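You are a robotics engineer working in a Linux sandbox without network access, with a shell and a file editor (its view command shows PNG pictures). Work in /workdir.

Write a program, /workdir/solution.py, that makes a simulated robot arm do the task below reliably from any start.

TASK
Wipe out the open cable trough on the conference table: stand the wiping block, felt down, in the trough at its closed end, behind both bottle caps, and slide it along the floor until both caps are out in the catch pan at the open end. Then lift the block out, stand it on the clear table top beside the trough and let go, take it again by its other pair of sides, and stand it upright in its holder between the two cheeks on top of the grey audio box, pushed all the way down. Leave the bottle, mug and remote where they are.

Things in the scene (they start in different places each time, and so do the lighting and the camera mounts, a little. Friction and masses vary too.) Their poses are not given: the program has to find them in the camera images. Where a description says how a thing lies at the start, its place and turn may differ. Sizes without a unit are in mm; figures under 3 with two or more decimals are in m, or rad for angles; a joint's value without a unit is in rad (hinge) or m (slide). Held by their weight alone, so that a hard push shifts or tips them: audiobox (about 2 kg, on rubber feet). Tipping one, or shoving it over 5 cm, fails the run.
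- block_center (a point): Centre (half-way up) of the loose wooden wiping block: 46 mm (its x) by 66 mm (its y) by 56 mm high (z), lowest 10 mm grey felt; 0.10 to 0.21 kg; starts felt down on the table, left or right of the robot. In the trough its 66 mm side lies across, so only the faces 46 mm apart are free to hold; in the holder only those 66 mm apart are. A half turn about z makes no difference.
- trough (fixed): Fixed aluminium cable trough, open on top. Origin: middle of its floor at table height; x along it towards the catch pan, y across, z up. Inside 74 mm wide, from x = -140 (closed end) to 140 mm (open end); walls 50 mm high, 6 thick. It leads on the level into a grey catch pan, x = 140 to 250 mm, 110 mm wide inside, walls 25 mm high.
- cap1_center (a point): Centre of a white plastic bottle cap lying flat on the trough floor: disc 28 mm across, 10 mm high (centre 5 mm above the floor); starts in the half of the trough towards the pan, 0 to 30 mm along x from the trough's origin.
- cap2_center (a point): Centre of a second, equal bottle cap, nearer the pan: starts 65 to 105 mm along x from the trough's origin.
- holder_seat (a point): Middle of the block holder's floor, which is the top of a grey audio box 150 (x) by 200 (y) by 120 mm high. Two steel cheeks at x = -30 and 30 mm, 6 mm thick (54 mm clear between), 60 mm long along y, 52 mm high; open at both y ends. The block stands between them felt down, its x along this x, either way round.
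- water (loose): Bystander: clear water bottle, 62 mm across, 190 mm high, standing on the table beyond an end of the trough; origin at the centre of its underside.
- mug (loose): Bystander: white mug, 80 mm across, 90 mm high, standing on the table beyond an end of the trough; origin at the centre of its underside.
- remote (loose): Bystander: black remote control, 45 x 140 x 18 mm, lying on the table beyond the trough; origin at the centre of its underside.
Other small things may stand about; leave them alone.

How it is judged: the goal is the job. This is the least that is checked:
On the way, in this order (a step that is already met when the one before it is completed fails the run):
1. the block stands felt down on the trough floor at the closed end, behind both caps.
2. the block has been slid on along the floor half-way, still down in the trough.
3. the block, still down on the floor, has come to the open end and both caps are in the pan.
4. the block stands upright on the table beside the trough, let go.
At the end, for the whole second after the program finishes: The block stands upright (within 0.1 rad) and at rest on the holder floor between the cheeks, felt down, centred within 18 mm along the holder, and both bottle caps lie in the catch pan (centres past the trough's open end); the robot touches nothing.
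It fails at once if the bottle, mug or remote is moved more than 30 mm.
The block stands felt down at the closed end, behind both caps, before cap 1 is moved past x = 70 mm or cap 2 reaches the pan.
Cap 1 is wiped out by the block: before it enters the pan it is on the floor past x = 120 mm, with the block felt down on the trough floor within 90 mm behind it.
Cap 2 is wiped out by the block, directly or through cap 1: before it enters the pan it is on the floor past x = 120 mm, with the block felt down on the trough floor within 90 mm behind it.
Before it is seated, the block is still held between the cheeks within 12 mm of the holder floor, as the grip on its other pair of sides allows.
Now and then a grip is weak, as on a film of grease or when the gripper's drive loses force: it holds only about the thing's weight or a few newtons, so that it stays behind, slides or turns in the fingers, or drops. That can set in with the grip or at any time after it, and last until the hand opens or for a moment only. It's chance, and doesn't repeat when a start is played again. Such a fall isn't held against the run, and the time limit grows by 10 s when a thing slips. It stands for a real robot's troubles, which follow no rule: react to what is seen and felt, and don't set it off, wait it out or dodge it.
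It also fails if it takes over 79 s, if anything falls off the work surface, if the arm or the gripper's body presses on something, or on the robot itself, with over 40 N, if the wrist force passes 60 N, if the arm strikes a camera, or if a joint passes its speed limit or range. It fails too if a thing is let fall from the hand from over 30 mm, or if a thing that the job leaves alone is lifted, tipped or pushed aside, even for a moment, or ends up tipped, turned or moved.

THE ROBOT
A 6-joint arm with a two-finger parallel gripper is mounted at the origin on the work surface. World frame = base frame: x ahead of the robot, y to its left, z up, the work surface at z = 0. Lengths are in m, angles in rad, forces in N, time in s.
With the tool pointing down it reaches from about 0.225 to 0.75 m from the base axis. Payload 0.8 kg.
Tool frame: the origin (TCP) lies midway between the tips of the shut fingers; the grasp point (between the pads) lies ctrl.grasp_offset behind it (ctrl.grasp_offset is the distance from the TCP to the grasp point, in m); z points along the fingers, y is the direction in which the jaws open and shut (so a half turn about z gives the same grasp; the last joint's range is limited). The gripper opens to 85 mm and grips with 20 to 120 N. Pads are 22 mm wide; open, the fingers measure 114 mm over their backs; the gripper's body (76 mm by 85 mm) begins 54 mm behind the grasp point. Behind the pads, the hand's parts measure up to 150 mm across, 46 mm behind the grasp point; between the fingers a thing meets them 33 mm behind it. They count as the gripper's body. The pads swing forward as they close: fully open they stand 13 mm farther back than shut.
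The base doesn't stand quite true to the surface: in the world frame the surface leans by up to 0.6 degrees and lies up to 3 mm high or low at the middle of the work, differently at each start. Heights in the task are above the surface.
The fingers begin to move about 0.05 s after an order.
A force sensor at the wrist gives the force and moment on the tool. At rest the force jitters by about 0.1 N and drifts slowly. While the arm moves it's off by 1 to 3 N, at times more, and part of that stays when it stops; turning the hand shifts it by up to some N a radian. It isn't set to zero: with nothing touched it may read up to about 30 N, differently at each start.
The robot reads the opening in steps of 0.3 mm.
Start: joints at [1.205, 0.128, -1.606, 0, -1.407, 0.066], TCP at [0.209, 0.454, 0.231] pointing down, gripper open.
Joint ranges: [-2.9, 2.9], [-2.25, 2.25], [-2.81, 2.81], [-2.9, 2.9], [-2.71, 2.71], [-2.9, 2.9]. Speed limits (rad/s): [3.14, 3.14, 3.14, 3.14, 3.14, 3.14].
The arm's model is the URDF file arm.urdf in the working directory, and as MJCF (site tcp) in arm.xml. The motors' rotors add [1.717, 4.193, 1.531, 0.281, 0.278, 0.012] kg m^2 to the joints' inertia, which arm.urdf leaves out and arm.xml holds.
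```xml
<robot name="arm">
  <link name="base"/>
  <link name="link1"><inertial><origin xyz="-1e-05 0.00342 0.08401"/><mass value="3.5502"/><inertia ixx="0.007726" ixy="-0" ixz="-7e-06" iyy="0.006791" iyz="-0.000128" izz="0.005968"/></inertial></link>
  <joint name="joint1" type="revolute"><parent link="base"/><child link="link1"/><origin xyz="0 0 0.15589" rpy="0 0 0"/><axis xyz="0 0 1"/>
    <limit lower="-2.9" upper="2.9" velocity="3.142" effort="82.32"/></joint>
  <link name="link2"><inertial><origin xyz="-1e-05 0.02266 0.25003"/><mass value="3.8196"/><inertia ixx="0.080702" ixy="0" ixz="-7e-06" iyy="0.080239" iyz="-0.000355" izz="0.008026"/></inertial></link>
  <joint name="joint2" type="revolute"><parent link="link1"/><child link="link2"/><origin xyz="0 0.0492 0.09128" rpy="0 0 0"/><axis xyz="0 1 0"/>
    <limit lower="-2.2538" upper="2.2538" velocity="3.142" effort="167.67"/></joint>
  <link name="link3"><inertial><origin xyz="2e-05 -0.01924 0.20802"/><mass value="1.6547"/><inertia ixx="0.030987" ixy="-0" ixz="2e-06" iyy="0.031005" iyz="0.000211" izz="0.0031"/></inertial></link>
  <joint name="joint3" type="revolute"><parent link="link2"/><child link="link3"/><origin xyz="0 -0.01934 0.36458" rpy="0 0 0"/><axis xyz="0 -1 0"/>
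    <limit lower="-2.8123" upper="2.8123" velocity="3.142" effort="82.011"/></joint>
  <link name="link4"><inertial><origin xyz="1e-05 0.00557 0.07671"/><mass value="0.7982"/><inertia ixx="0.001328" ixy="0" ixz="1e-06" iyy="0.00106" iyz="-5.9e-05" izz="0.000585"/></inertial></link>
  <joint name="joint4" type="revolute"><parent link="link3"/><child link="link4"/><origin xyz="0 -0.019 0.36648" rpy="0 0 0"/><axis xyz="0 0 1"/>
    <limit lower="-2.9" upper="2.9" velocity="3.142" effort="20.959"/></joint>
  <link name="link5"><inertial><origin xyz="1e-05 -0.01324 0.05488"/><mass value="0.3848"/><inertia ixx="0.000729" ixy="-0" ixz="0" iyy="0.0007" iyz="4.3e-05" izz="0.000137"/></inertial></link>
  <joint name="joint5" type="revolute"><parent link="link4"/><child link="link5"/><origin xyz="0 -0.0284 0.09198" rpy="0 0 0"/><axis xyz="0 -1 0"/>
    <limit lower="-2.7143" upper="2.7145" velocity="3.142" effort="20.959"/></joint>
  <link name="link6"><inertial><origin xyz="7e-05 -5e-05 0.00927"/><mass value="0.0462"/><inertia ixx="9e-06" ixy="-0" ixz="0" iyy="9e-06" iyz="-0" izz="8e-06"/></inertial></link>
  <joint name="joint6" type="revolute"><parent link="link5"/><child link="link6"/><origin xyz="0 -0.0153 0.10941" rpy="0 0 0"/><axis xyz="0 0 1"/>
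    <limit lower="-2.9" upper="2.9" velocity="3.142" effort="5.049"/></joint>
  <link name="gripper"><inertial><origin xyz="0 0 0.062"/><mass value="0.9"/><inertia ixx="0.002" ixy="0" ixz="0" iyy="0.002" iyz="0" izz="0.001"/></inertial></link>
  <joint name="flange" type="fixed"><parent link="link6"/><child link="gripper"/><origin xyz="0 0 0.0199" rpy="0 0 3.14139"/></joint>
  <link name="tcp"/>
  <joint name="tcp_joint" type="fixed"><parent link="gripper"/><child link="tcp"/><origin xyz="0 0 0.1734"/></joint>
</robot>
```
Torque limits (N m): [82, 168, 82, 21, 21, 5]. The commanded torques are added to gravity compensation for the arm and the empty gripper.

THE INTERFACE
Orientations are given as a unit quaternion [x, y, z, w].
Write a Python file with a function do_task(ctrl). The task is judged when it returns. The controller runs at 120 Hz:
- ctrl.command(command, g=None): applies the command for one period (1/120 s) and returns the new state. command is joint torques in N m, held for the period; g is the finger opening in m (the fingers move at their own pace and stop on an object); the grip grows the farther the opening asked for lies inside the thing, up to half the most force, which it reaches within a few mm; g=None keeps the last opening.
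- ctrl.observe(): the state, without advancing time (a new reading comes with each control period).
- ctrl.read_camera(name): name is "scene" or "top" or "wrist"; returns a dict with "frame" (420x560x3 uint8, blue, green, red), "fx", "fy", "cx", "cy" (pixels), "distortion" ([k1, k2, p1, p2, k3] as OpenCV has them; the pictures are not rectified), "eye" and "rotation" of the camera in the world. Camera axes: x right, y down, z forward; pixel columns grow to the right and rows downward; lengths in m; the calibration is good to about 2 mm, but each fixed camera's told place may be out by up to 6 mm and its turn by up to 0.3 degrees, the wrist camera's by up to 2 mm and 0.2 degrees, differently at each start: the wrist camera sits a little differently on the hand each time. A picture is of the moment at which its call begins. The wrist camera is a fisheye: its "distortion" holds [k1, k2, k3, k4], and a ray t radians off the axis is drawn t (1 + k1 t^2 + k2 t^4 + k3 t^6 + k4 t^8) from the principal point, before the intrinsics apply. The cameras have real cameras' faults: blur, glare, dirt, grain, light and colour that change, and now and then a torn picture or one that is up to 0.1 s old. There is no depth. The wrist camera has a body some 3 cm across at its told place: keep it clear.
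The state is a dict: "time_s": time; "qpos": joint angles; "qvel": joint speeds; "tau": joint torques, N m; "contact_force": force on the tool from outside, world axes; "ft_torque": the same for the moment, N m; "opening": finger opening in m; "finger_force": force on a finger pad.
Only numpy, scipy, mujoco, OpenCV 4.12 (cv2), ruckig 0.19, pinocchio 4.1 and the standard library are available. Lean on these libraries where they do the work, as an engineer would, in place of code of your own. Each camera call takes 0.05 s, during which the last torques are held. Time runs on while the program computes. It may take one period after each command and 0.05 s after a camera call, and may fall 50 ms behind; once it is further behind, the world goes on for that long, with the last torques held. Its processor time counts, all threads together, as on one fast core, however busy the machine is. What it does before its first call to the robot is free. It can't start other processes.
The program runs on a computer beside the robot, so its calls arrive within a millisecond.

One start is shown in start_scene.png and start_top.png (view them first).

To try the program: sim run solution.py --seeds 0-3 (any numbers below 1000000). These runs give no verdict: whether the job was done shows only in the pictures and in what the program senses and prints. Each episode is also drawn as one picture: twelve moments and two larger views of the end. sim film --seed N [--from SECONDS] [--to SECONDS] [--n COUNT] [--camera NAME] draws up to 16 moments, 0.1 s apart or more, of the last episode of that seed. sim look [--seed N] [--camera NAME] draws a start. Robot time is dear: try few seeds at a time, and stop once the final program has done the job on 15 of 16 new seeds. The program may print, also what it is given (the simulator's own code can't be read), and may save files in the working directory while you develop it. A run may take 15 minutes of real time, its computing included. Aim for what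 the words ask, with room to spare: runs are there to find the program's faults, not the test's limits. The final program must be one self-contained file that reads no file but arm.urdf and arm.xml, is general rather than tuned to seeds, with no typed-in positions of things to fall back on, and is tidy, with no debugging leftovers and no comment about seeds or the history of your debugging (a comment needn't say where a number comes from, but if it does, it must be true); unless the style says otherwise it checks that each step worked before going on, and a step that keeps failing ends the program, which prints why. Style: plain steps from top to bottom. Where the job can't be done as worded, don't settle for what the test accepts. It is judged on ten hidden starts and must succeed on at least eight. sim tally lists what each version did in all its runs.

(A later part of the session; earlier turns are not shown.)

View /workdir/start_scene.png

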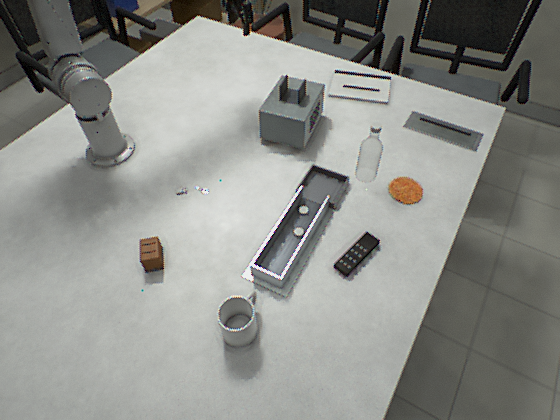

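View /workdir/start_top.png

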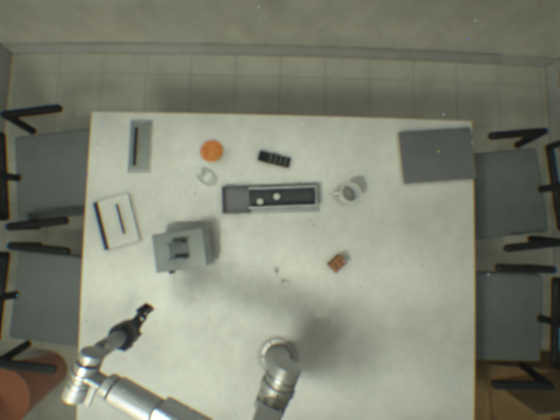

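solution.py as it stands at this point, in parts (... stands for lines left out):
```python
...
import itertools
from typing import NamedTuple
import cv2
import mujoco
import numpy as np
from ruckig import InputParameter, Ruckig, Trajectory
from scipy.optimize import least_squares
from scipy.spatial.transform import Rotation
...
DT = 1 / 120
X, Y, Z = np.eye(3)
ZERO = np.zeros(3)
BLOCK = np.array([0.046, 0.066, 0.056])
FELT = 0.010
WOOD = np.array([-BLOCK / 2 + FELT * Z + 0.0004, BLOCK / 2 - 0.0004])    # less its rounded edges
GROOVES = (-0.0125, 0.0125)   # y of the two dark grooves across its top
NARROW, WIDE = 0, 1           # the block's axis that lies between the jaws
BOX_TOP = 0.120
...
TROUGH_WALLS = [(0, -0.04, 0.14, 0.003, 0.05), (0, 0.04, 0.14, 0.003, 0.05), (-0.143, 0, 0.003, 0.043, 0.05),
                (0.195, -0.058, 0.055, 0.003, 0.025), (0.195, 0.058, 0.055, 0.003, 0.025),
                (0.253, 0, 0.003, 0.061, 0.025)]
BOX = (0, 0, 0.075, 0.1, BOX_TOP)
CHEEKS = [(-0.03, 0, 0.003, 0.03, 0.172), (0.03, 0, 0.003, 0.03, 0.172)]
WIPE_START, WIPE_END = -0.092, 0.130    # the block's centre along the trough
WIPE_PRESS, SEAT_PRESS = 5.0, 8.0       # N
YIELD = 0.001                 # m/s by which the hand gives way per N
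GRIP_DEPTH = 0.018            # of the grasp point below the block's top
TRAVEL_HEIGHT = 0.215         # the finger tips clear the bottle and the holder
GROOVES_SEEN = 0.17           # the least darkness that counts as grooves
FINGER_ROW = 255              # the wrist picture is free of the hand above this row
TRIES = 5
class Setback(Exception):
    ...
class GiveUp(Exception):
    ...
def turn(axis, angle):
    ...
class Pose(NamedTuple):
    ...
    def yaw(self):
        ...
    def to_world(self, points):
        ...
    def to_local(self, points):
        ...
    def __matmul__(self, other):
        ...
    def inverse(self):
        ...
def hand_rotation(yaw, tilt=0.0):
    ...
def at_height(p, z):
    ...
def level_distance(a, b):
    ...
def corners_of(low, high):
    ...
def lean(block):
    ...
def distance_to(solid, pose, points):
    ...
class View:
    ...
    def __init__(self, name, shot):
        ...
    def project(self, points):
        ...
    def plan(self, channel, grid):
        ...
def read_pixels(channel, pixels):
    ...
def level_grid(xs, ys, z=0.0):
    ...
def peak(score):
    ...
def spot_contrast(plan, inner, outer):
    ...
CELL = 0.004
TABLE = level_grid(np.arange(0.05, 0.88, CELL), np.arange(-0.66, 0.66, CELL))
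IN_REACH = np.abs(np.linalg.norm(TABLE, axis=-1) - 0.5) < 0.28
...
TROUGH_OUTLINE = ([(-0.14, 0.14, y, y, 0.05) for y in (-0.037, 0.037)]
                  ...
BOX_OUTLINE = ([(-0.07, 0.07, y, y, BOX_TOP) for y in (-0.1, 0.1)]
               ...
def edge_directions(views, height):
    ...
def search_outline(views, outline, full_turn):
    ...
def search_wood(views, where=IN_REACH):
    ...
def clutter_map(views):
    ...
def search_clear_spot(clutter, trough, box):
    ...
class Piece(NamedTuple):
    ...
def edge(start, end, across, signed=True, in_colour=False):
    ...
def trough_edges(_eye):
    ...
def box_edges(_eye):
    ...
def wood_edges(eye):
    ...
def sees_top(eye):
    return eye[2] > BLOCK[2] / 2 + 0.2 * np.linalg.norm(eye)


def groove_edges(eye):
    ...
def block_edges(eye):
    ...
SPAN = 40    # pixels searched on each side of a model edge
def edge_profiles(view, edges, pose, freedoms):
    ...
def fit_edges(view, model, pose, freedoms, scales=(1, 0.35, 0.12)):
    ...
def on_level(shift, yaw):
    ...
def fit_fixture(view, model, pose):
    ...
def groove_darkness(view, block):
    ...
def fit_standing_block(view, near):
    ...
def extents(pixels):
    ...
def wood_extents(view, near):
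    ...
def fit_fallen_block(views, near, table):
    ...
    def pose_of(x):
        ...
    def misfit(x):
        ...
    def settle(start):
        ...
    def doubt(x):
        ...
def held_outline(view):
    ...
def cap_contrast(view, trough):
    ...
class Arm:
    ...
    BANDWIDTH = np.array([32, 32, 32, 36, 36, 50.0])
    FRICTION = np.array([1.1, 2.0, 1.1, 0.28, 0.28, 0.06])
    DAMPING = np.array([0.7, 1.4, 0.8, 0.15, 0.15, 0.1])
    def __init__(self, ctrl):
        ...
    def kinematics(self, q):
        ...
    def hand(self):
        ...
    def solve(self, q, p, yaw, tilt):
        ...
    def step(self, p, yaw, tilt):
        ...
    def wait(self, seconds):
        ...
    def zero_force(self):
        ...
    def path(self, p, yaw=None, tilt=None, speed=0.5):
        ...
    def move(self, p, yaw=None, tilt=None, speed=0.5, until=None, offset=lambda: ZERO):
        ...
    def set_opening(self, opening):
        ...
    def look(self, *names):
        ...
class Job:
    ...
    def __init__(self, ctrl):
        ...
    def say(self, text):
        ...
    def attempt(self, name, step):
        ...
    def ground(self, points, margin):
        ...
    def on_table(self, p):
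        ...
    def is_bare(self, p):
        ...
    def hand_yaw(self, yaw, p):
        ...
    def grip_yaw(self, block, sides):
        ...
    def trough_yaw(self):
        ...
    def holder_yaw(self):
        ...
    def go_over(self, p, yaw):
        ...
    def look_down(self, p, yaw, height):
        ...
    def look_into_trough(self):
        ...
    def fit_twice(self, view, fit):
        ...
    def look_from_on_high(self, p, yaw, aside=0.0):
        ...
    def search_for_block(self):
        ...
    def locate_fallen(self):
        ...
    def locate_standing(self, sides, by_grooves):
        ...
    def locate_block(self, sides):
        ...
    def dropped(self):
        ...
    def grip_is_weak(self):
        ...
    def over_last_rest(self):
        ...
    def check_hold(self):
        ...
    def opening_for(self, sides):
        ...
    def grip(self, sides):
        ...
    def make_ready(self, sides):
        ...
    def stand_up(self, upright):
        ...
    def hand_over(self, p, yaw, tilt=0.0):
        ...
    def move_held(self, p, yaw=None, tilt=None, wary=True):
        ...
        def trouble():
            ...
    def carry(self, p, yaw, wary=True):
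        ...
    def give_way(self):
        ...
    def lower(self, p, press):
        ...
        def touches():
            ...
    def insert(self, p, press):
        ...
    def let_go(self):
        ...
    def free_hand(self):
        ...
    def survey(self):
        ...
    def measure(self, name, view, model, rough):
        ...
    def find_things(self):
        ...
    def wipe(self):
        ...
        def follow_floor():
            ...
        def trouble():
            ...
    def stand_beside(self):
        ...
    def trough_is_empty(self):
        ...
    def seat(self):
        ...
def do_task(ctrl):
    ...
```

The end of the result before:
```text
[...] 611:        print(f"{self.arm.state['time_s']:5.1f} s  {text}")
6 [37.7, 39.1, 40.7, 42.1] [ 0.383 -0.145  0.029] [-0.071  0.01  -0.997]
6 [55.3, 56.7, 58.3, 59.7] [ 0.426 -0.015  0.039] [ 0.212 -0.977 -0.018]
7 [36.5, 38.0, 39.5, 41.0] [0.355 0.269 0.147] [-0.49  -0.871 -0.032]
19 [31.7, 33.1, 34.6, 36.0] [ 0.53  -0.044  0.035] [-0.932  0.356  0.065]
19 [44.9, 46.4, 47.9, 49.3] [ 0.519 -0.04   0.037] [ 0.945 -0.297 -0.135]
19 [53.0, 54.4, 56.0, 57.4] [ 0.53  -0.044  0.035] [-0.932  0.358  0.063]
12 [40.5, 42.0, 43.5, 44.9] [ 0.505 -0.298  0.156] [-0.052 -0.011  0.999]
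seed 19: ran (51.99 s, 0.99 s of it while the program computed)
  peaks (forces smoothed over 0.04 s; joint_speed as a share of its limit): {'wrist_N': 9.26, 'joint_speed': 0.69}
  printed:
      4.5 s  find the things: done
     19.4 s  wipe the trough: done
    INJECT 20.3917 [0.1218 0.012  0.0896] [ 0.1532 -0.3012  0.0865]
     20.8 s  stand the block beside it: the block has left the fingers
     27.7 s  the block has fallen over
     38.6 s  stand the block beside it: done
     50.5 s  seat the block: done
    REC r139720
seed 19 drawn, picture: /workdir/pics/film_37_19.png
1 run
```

```bash
cd /workdir; sed -i 's|BLOCK\[2\] / 2 + 0.2 \* np.linalg.norm(eye)|BLOCK[2] / 2 + 0.3 * np.linalg.norm(eye)|' solution.py; sim run solution.py --seeds 100-107 | tee dev/f1.txt | grep -v drawn
cat > dev/ends.py <<'E'
import re,sys,cv2,numpy as np
ims=[]
for s,f in re.findall(r'seed (\d+) drawn, picture: (\S+)',open(sys.argv[1]).read()):
    im=cv2.imread(f);h=im[675:];a=cv2.resize(np.hstack([h[40:300,130:470],h[110:370,680:1120]]),None,fx=1.2,fy=1.2);cv2.putText(a,s,(5,30),0,1,(0,0,255),2);ims.append(a)
if len(ims)%2: ims.append(ims[0]*0)
cv2.imwrite('pics/ends.png',np.vstack([np.hstack(ims[i:i+2]) for i in range(0,len(ims),2)]))
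E
python dev/ends.py dev/f1.txt
```

View /workdir/pics/ends.png

```text
seed 100: ran (37.37 s, 0.7 s of it while the program computed)
  peaks (forces smoothed over 0.04 s; joint_speed as a share of its limit): {'wrist_N': 9.35, 'joint_speed': 0.68}
  printed:
      4.1 s  find the things: done
     18.0 s  wipe the trough: done
     23.8 s  stand the block beside it: done
     35.9 s  seat the block: done
seed 101: ran (35.75 s, 0.74 s of it while the program computed)
  peaks (forces smoothed over 0.04 s; joint_speed as a share of its limit): {'wrist_N': 7.61, 'joint_speed': 0.68}
  printed:
      4.5 s  find the things: done
     16.9 s  wipe the trough: done
     22.6 s  stand the block beside it: done
     34.2 s  seat the block: done
seed 102: ran (52.78 s, 0.71 s of it while the program computed)
  peaks (forces smoothed over 0.04 s; joint_speed as a share of its limit): {'wrist_N': 8.16, 'joint_speed': 0.68}
  printed:
      4.4 s  find the things: done
     11.7 s  wipe the trough: the grip has gone weak
     24.9 s  wipe the trough: done
     30.5 s  stand the block beside it: done
     42.2 s  seat the block: the block slides in the fingers
     51.3 s  seat the block: done
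seed 103: ran (39.13 s, 0.71 s of it while the program computed)
  peaks (forces smoothed over 0.04 s; joint_speed as a share of its limit): {'wrist_N': 9.92, 'joint_speed': 0.68}
  printed:
      5.4 s  find the things: done
     20.0 s  wipe the trough: done
     25.8 s  stand the block beside it: done
     37.6 s  seat the block: done
seed 104: ran (40.13 s, 0.72 s of it while the program computed)
  peaks (forces smoothed over 0.04 s; joint_speed as a share of its limit): {'wrist_N': 9.07, 'joint_speed': 0.68}
  printed:
      5.6 s  find the things: done
     20.5 s  wipe the trough: done
     26.3 s  stand the block beside it: done
     38.6 s  seat the block: done
seed 105: ran (40.75 s, 0.68 s of it while the program computed)
  peaks (forces smoothed over 0.04 s; joint_speed as a share of its limit): {'wrist_N': 9.51, 'joint_speed': 0.68}
  printed:
      5.5 s  find the things: done
     20.4 s  wipe the trough: done
     26.1 s  stand the block beside it: done
     39.2 s  seat the block: done
seed 106: ran (39.35 s, 0.7 s of it while the program computed)
  peaks (forces smoothed over 0.04 s; joint_speed as a share of its limit): {'wrist_N': 8.47, 'joint_speed': 0.68}
  printed:
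      5.0 s  find the things: done
     20.1 s  wipe the trough: done
     25.7 s  stand the block beside it: done
     37.9 s  seat the block: done
seed 107: ran (39.76 s, 0.71 s of it while the program computed)
  peaks (forces smoothed over 0.04 s; joint_speed as a share of its limit): {'wrist_N': 7.4, 'joint_speed': 0.68}
  printed:
      4.4 s  find the things: done
     20.4 s  wipe the trough: done
     26.1 s  stand the block beside it: done
     38.3 s  seat the block: done
8 run
```

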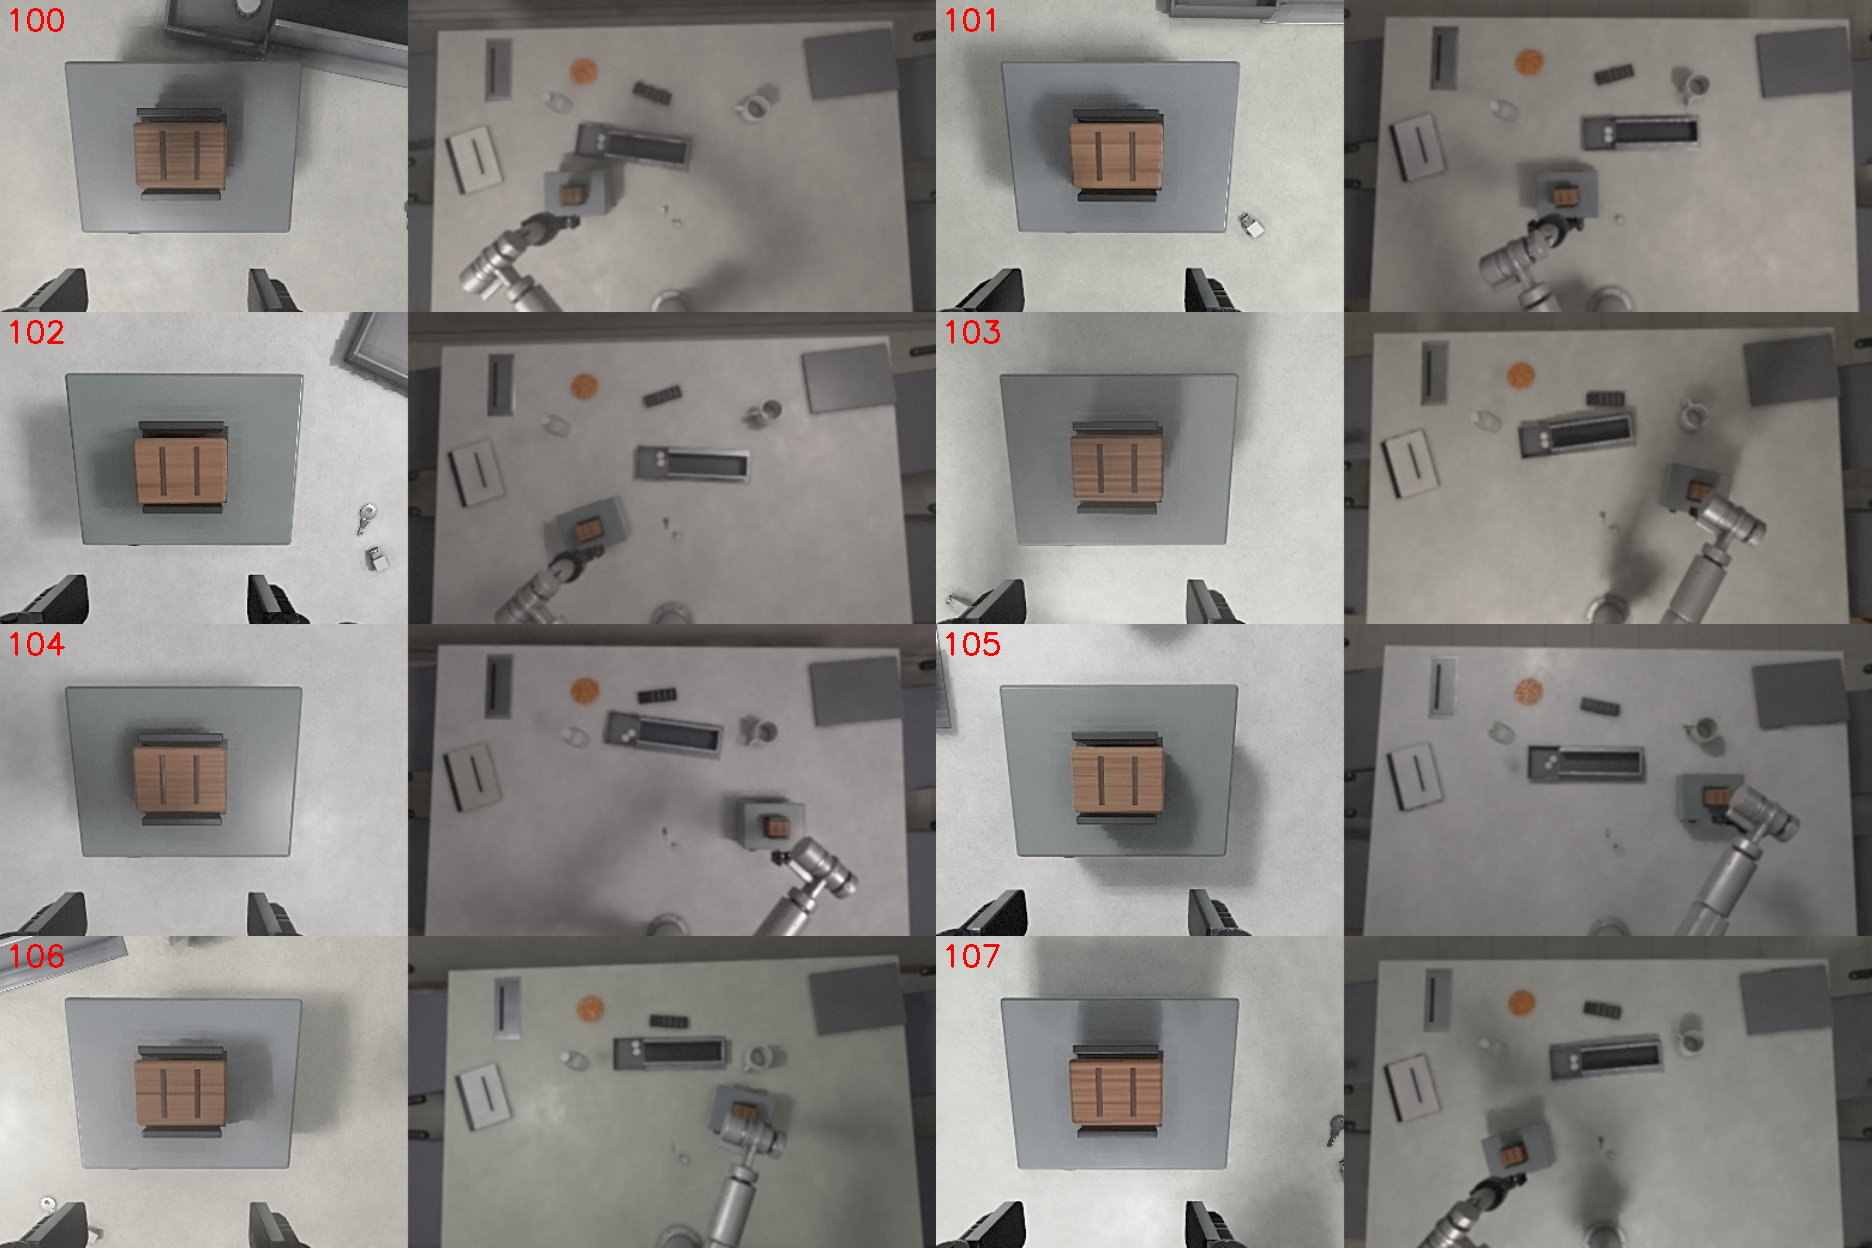

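```bash
cd /workdir; sim run solution.py --seeds 108-115 | tee dev/f2.txt | grep -v drawn; python dev/ends.py dev/f2.txt
```

View /workdir/pics/ends.png

```text
seed 108: ran (39.32 s, 0.72 s of it while the program computed)
  peaks (forces smoothed over 0.04 s; joint_speed as a share of its limit): {'wrist_N': 9.96, 'joint_speed': 0.68}
  printed:
      5.4 s  find the things: done
     20.2 s  wipe the trough: done
     25.9 s  stand the block beside it: done
     37.8 s  seat the block: done
seed 109: ran (39.49 s, 0.74 s of it while the program computed)
  peaks (forces smoothed over 0.04 s; joint_speed as a share of its limit): {'wrist_N': 9.58, 'joint_speed': 0.68}
  printed:
      5.6 s  find the things: done
     20.2 s  wipe the trough: done
     25.8 s  stand the block beside it: done
     38.0 s  seat the block: done
seed 110: ran (16.23 s, 2.71 s of it while the program computed)
  peaks (forces smoothed over 0.04 s; joint_speed as a share of its limit): {'wrist_N': 1.53, 'joint_speed': 0.37}
  printed:
      2.1 s  find the things: the wrist camera does not find the box where the others show it
      5.3 s  find the things: the wrist camera does not find the box where the others show it
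      8.4 s  find the things: the wrist camera does not find the box where the others show it
     11.5 s  find the things: the wrist camera does not find the box where the others show it
     14.7 s  find the things: the wrist camera does not find the box where the others show it
     14.7 s  giving up: 'find the things' failed 5 times
seed 111: ran (41.53 s, 0.74 s of it while the program computed)
  peaks (forces smoothed over 0.04 s; joint_speed as a share of its limit): {'wrist_N': 9.97, 'joint_speed': 0.68}
  printed:
      5.6 s  find the things: done
     21.5 s  wipe the trough: done
     27.3 s  stand the block beside it: done
     40.0 s  seat the block: done
seed 112: ran (39.57 s, 0.71 s of it while the program computed)
  peaks (forces smoothed over 0.04 s; joint_speed as a share of its limit): {'wrist_N': 9.15, 'joint_speed': 0.68}
  printed:
      5.3 s  find the things: done
     19.9 s  wipe the trough: done
     25.6 s  stand the block beside it: done
     38.1 s  seat the block: done
seed 113: ran (41.7 s, 0.68 s of it while the program computed)
  peaks (forces smoothed over 0.04 s; joint_speed as a share of its limit): {'wrist_N': 8.34, 'joint_speed': 0.68}
  printed:
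      5.5 s  find the things: done
     20.6 s  wipe the trough: done
     26.4 s  stand the block beside it: done
     40.2 s  seat the block: done
seed 114: ran (39.56 s, 0.69 s of it while the program computed)
  peaks (forces smoothed over 0.04 s; joint_speed as a share of its limit): {'wrist_N': 9.6, 'joint_speed': 0.68}
  printed:
      5.4 s  find the things: done
     19.5 s  wipe the trough: done
     25.1 s  stand the block beside it: done
     38.1 s  seat the block: done
seed 115: ran (39.48 s, 0.69 s of it while the program computed)
  peaks (forces smoothed over 0.04 s; joint_speed as a share of its limit): {'wrist_N': 8.41, 'joint_speed': 0.69}
  printed:
      4.2 s  find the things: done
     19.1 s  wipe the trough: done
     25.0 s  stand the block beside it: done
     38.0 s  seat the block: done
8 run
```

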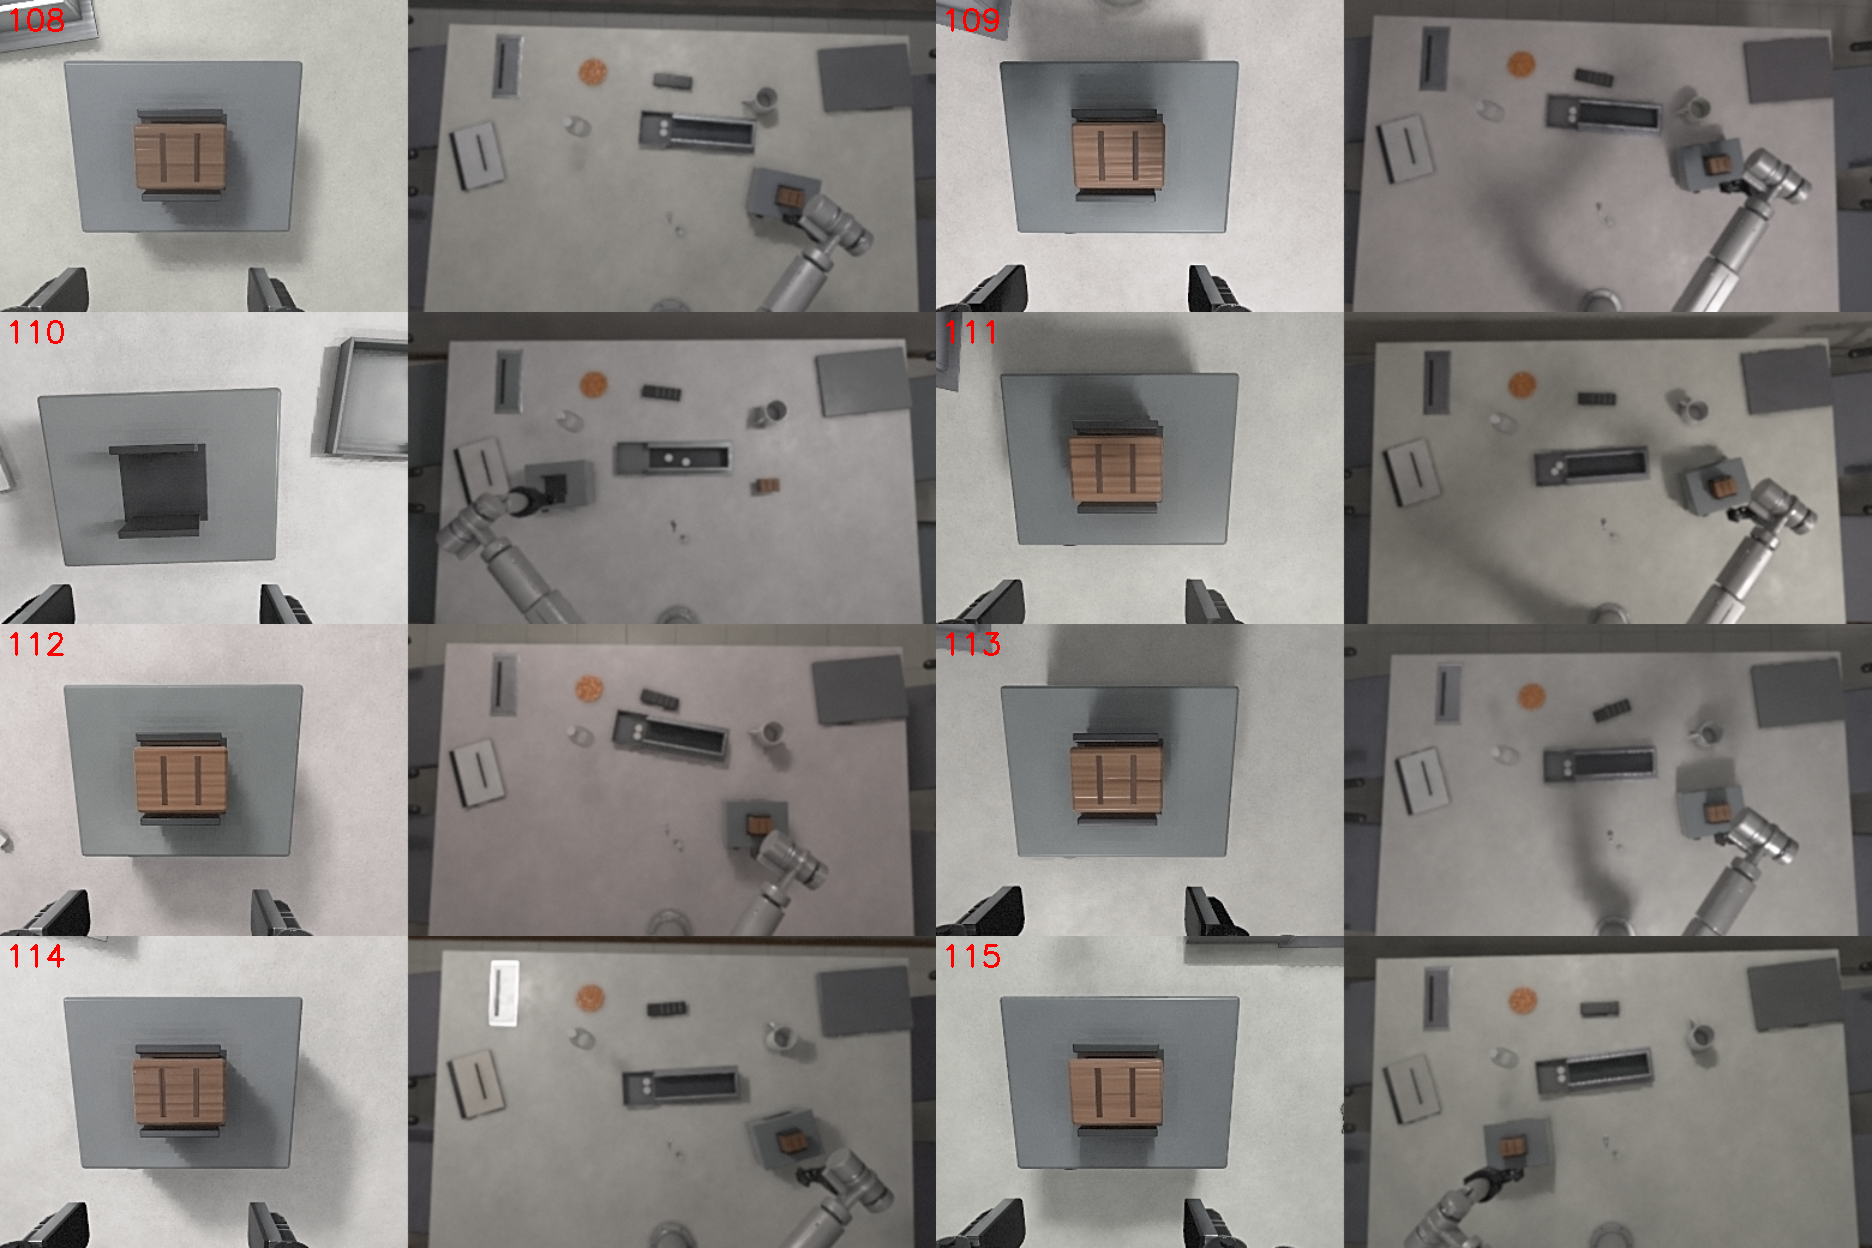

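```bash
cd /workdir; sim tally solution.py; python - <<'E'
import re,cv2,numpy as np,ast
ims=[]
for s,f in re.findall(r'seed (\d+) drawn, picture: (\S+)',open('dev/f1.txt').read()+open('dev/f2.txt').read()):
    im=cv2.imread(f,0);a,b=im[:225,:300],im[450:675,900:1200]
    o=cv2.resize(np.dstack([b,b,a]),None,fx=1.5,fy=1.5,interpolation=cv2.INTER_CUBIC);o=cv2.convertScaleAbs(o,alpha=1.4);cv2.putText(o,s,(5,325),0,.8,(0,255,0),2);ims.append(o)
cv2.imwrite('pics/ends.png',np.vstack([np.hstack(ims[i:i+4]) for i in range(0,16,4)]))
src=open('solution.py').read();t=ast.parse(src)
names=[n.name for n in ast.walk(t) if isinstance(n,(ast.FunctionDef,ast.ClassDef))]+re.findall(r'^([A-Z_]+) =',src,re.M)
print('unused:',[n for n in names if len(re.findall(r'\b'+n+r'\b',src))<2], len(src.splitlines()),'lines')
E
grep -n -i -E "seed|debug|open\(|pickle" solution.py
```

View /workdir/pics/ends.png

```text
versions 1-4: 19 runs
version 5, dev/rec.py: 1 runs, on seeds 5; peak wrist force 28 N, highest fall 12 mm, largest shift of a thing to be left alone 0 mm
version 6, dev/rec.py: 1 runs, on seeds 6; peak wrist force 7 N, highest fall 41 mm, largest shift of a thing to be left alone 0 mm
version 7, dev/rec.py: 1 runs, on seeds 5; peak wrist force 10 N, highest fall 17 mm, largest shift of a thing to be left alone 0 mm
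version 8, dev/rec.py: 1 runs, on seeds 6; peak wrist force 7 N, highest fall 54 mm, largest shift of a thing to be left alone 0 mm
version 9, dev/rec.py: 1 runs, on seeds 7; peak wrist force 13 N, highest fall 11 mm, largest shift of a thing to be left alone 0 mm
version 10, dev/rec.py: 1 runs, on seeds 6; peak wrist force 9 N, highest fall 47 mm, largest shift of a thing to be left alone 0 mm
version 11, dev/rec.py: 1 runs, on seeds 7; peak wrist force 10 N, highest fall 60 mm, largest shift of a thing to be left alone 0 mm
version 12, dev/rec.py: 8 runs, on seeds 10-17; peak wrist force 11 N, highest fall 0 mm, largest shift of a thing to be left alone 0 mm
version 13, dev/rec.py: 1 runs, on seeds 18; peak wrist force 13 N, highest fall 0 mm, largest shift of a thing to be left alone 0 mm
version 14, dev/rec.py: 1 runs, on seeds 19; peak wrist force 6 N, highest fall 5 mm, largest shift of a thing to be left alone 0 mm
version 15, dev/rec.py: 1 runs, on seeds 19; peak wrist force 9 N, highest fall 5 mm, largest shift of a thing to be left alone 0 mm
version 16, solution.py as it stands: 16 runs, on seeds 100-115; peak wrist force 10 N, highest fall 0 mm, largest shift of a thing to be left alone 0 mm
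unused: ['do_task', '__matmul__'] 1054 lines
```

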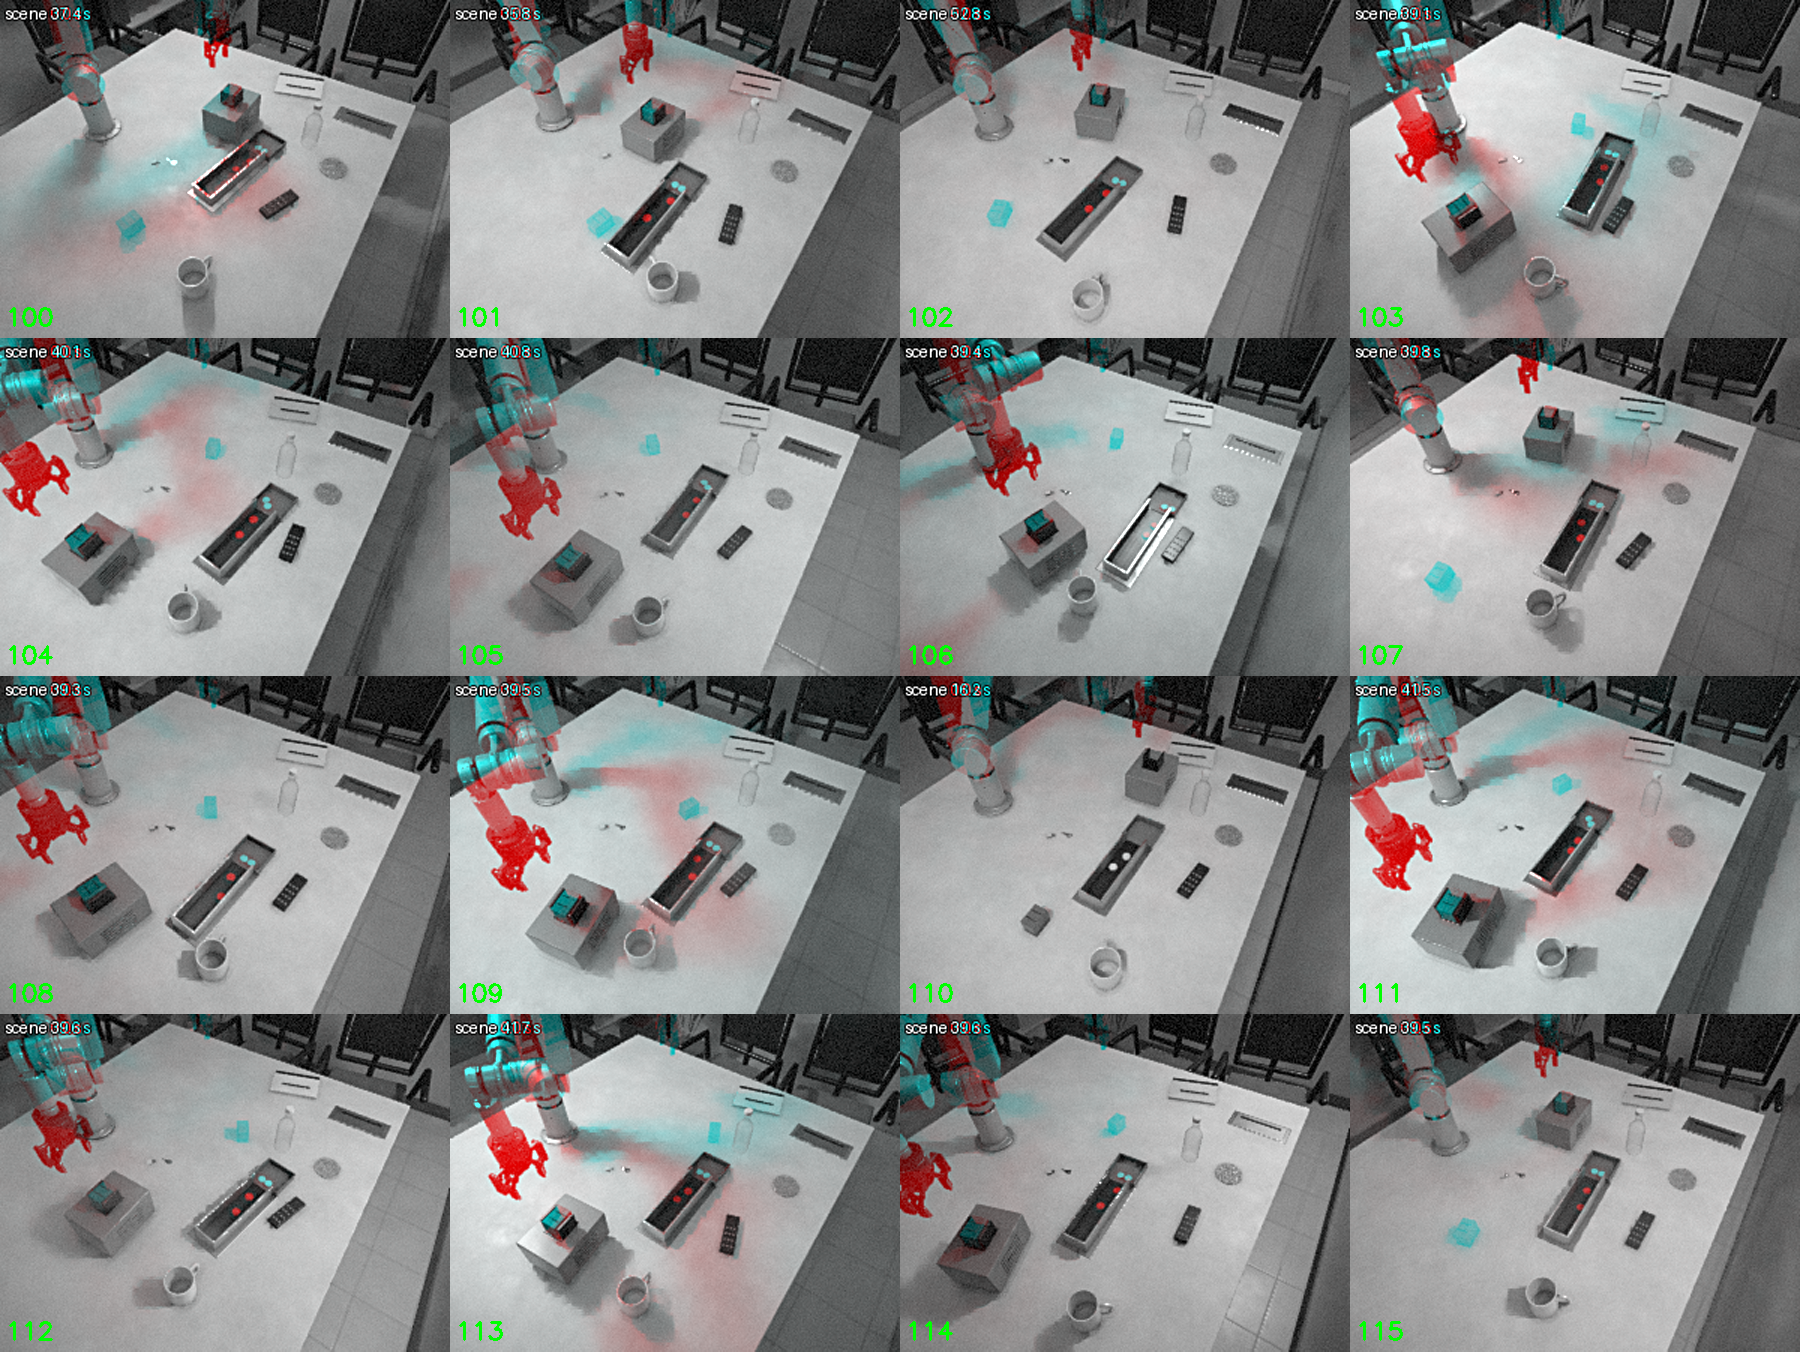

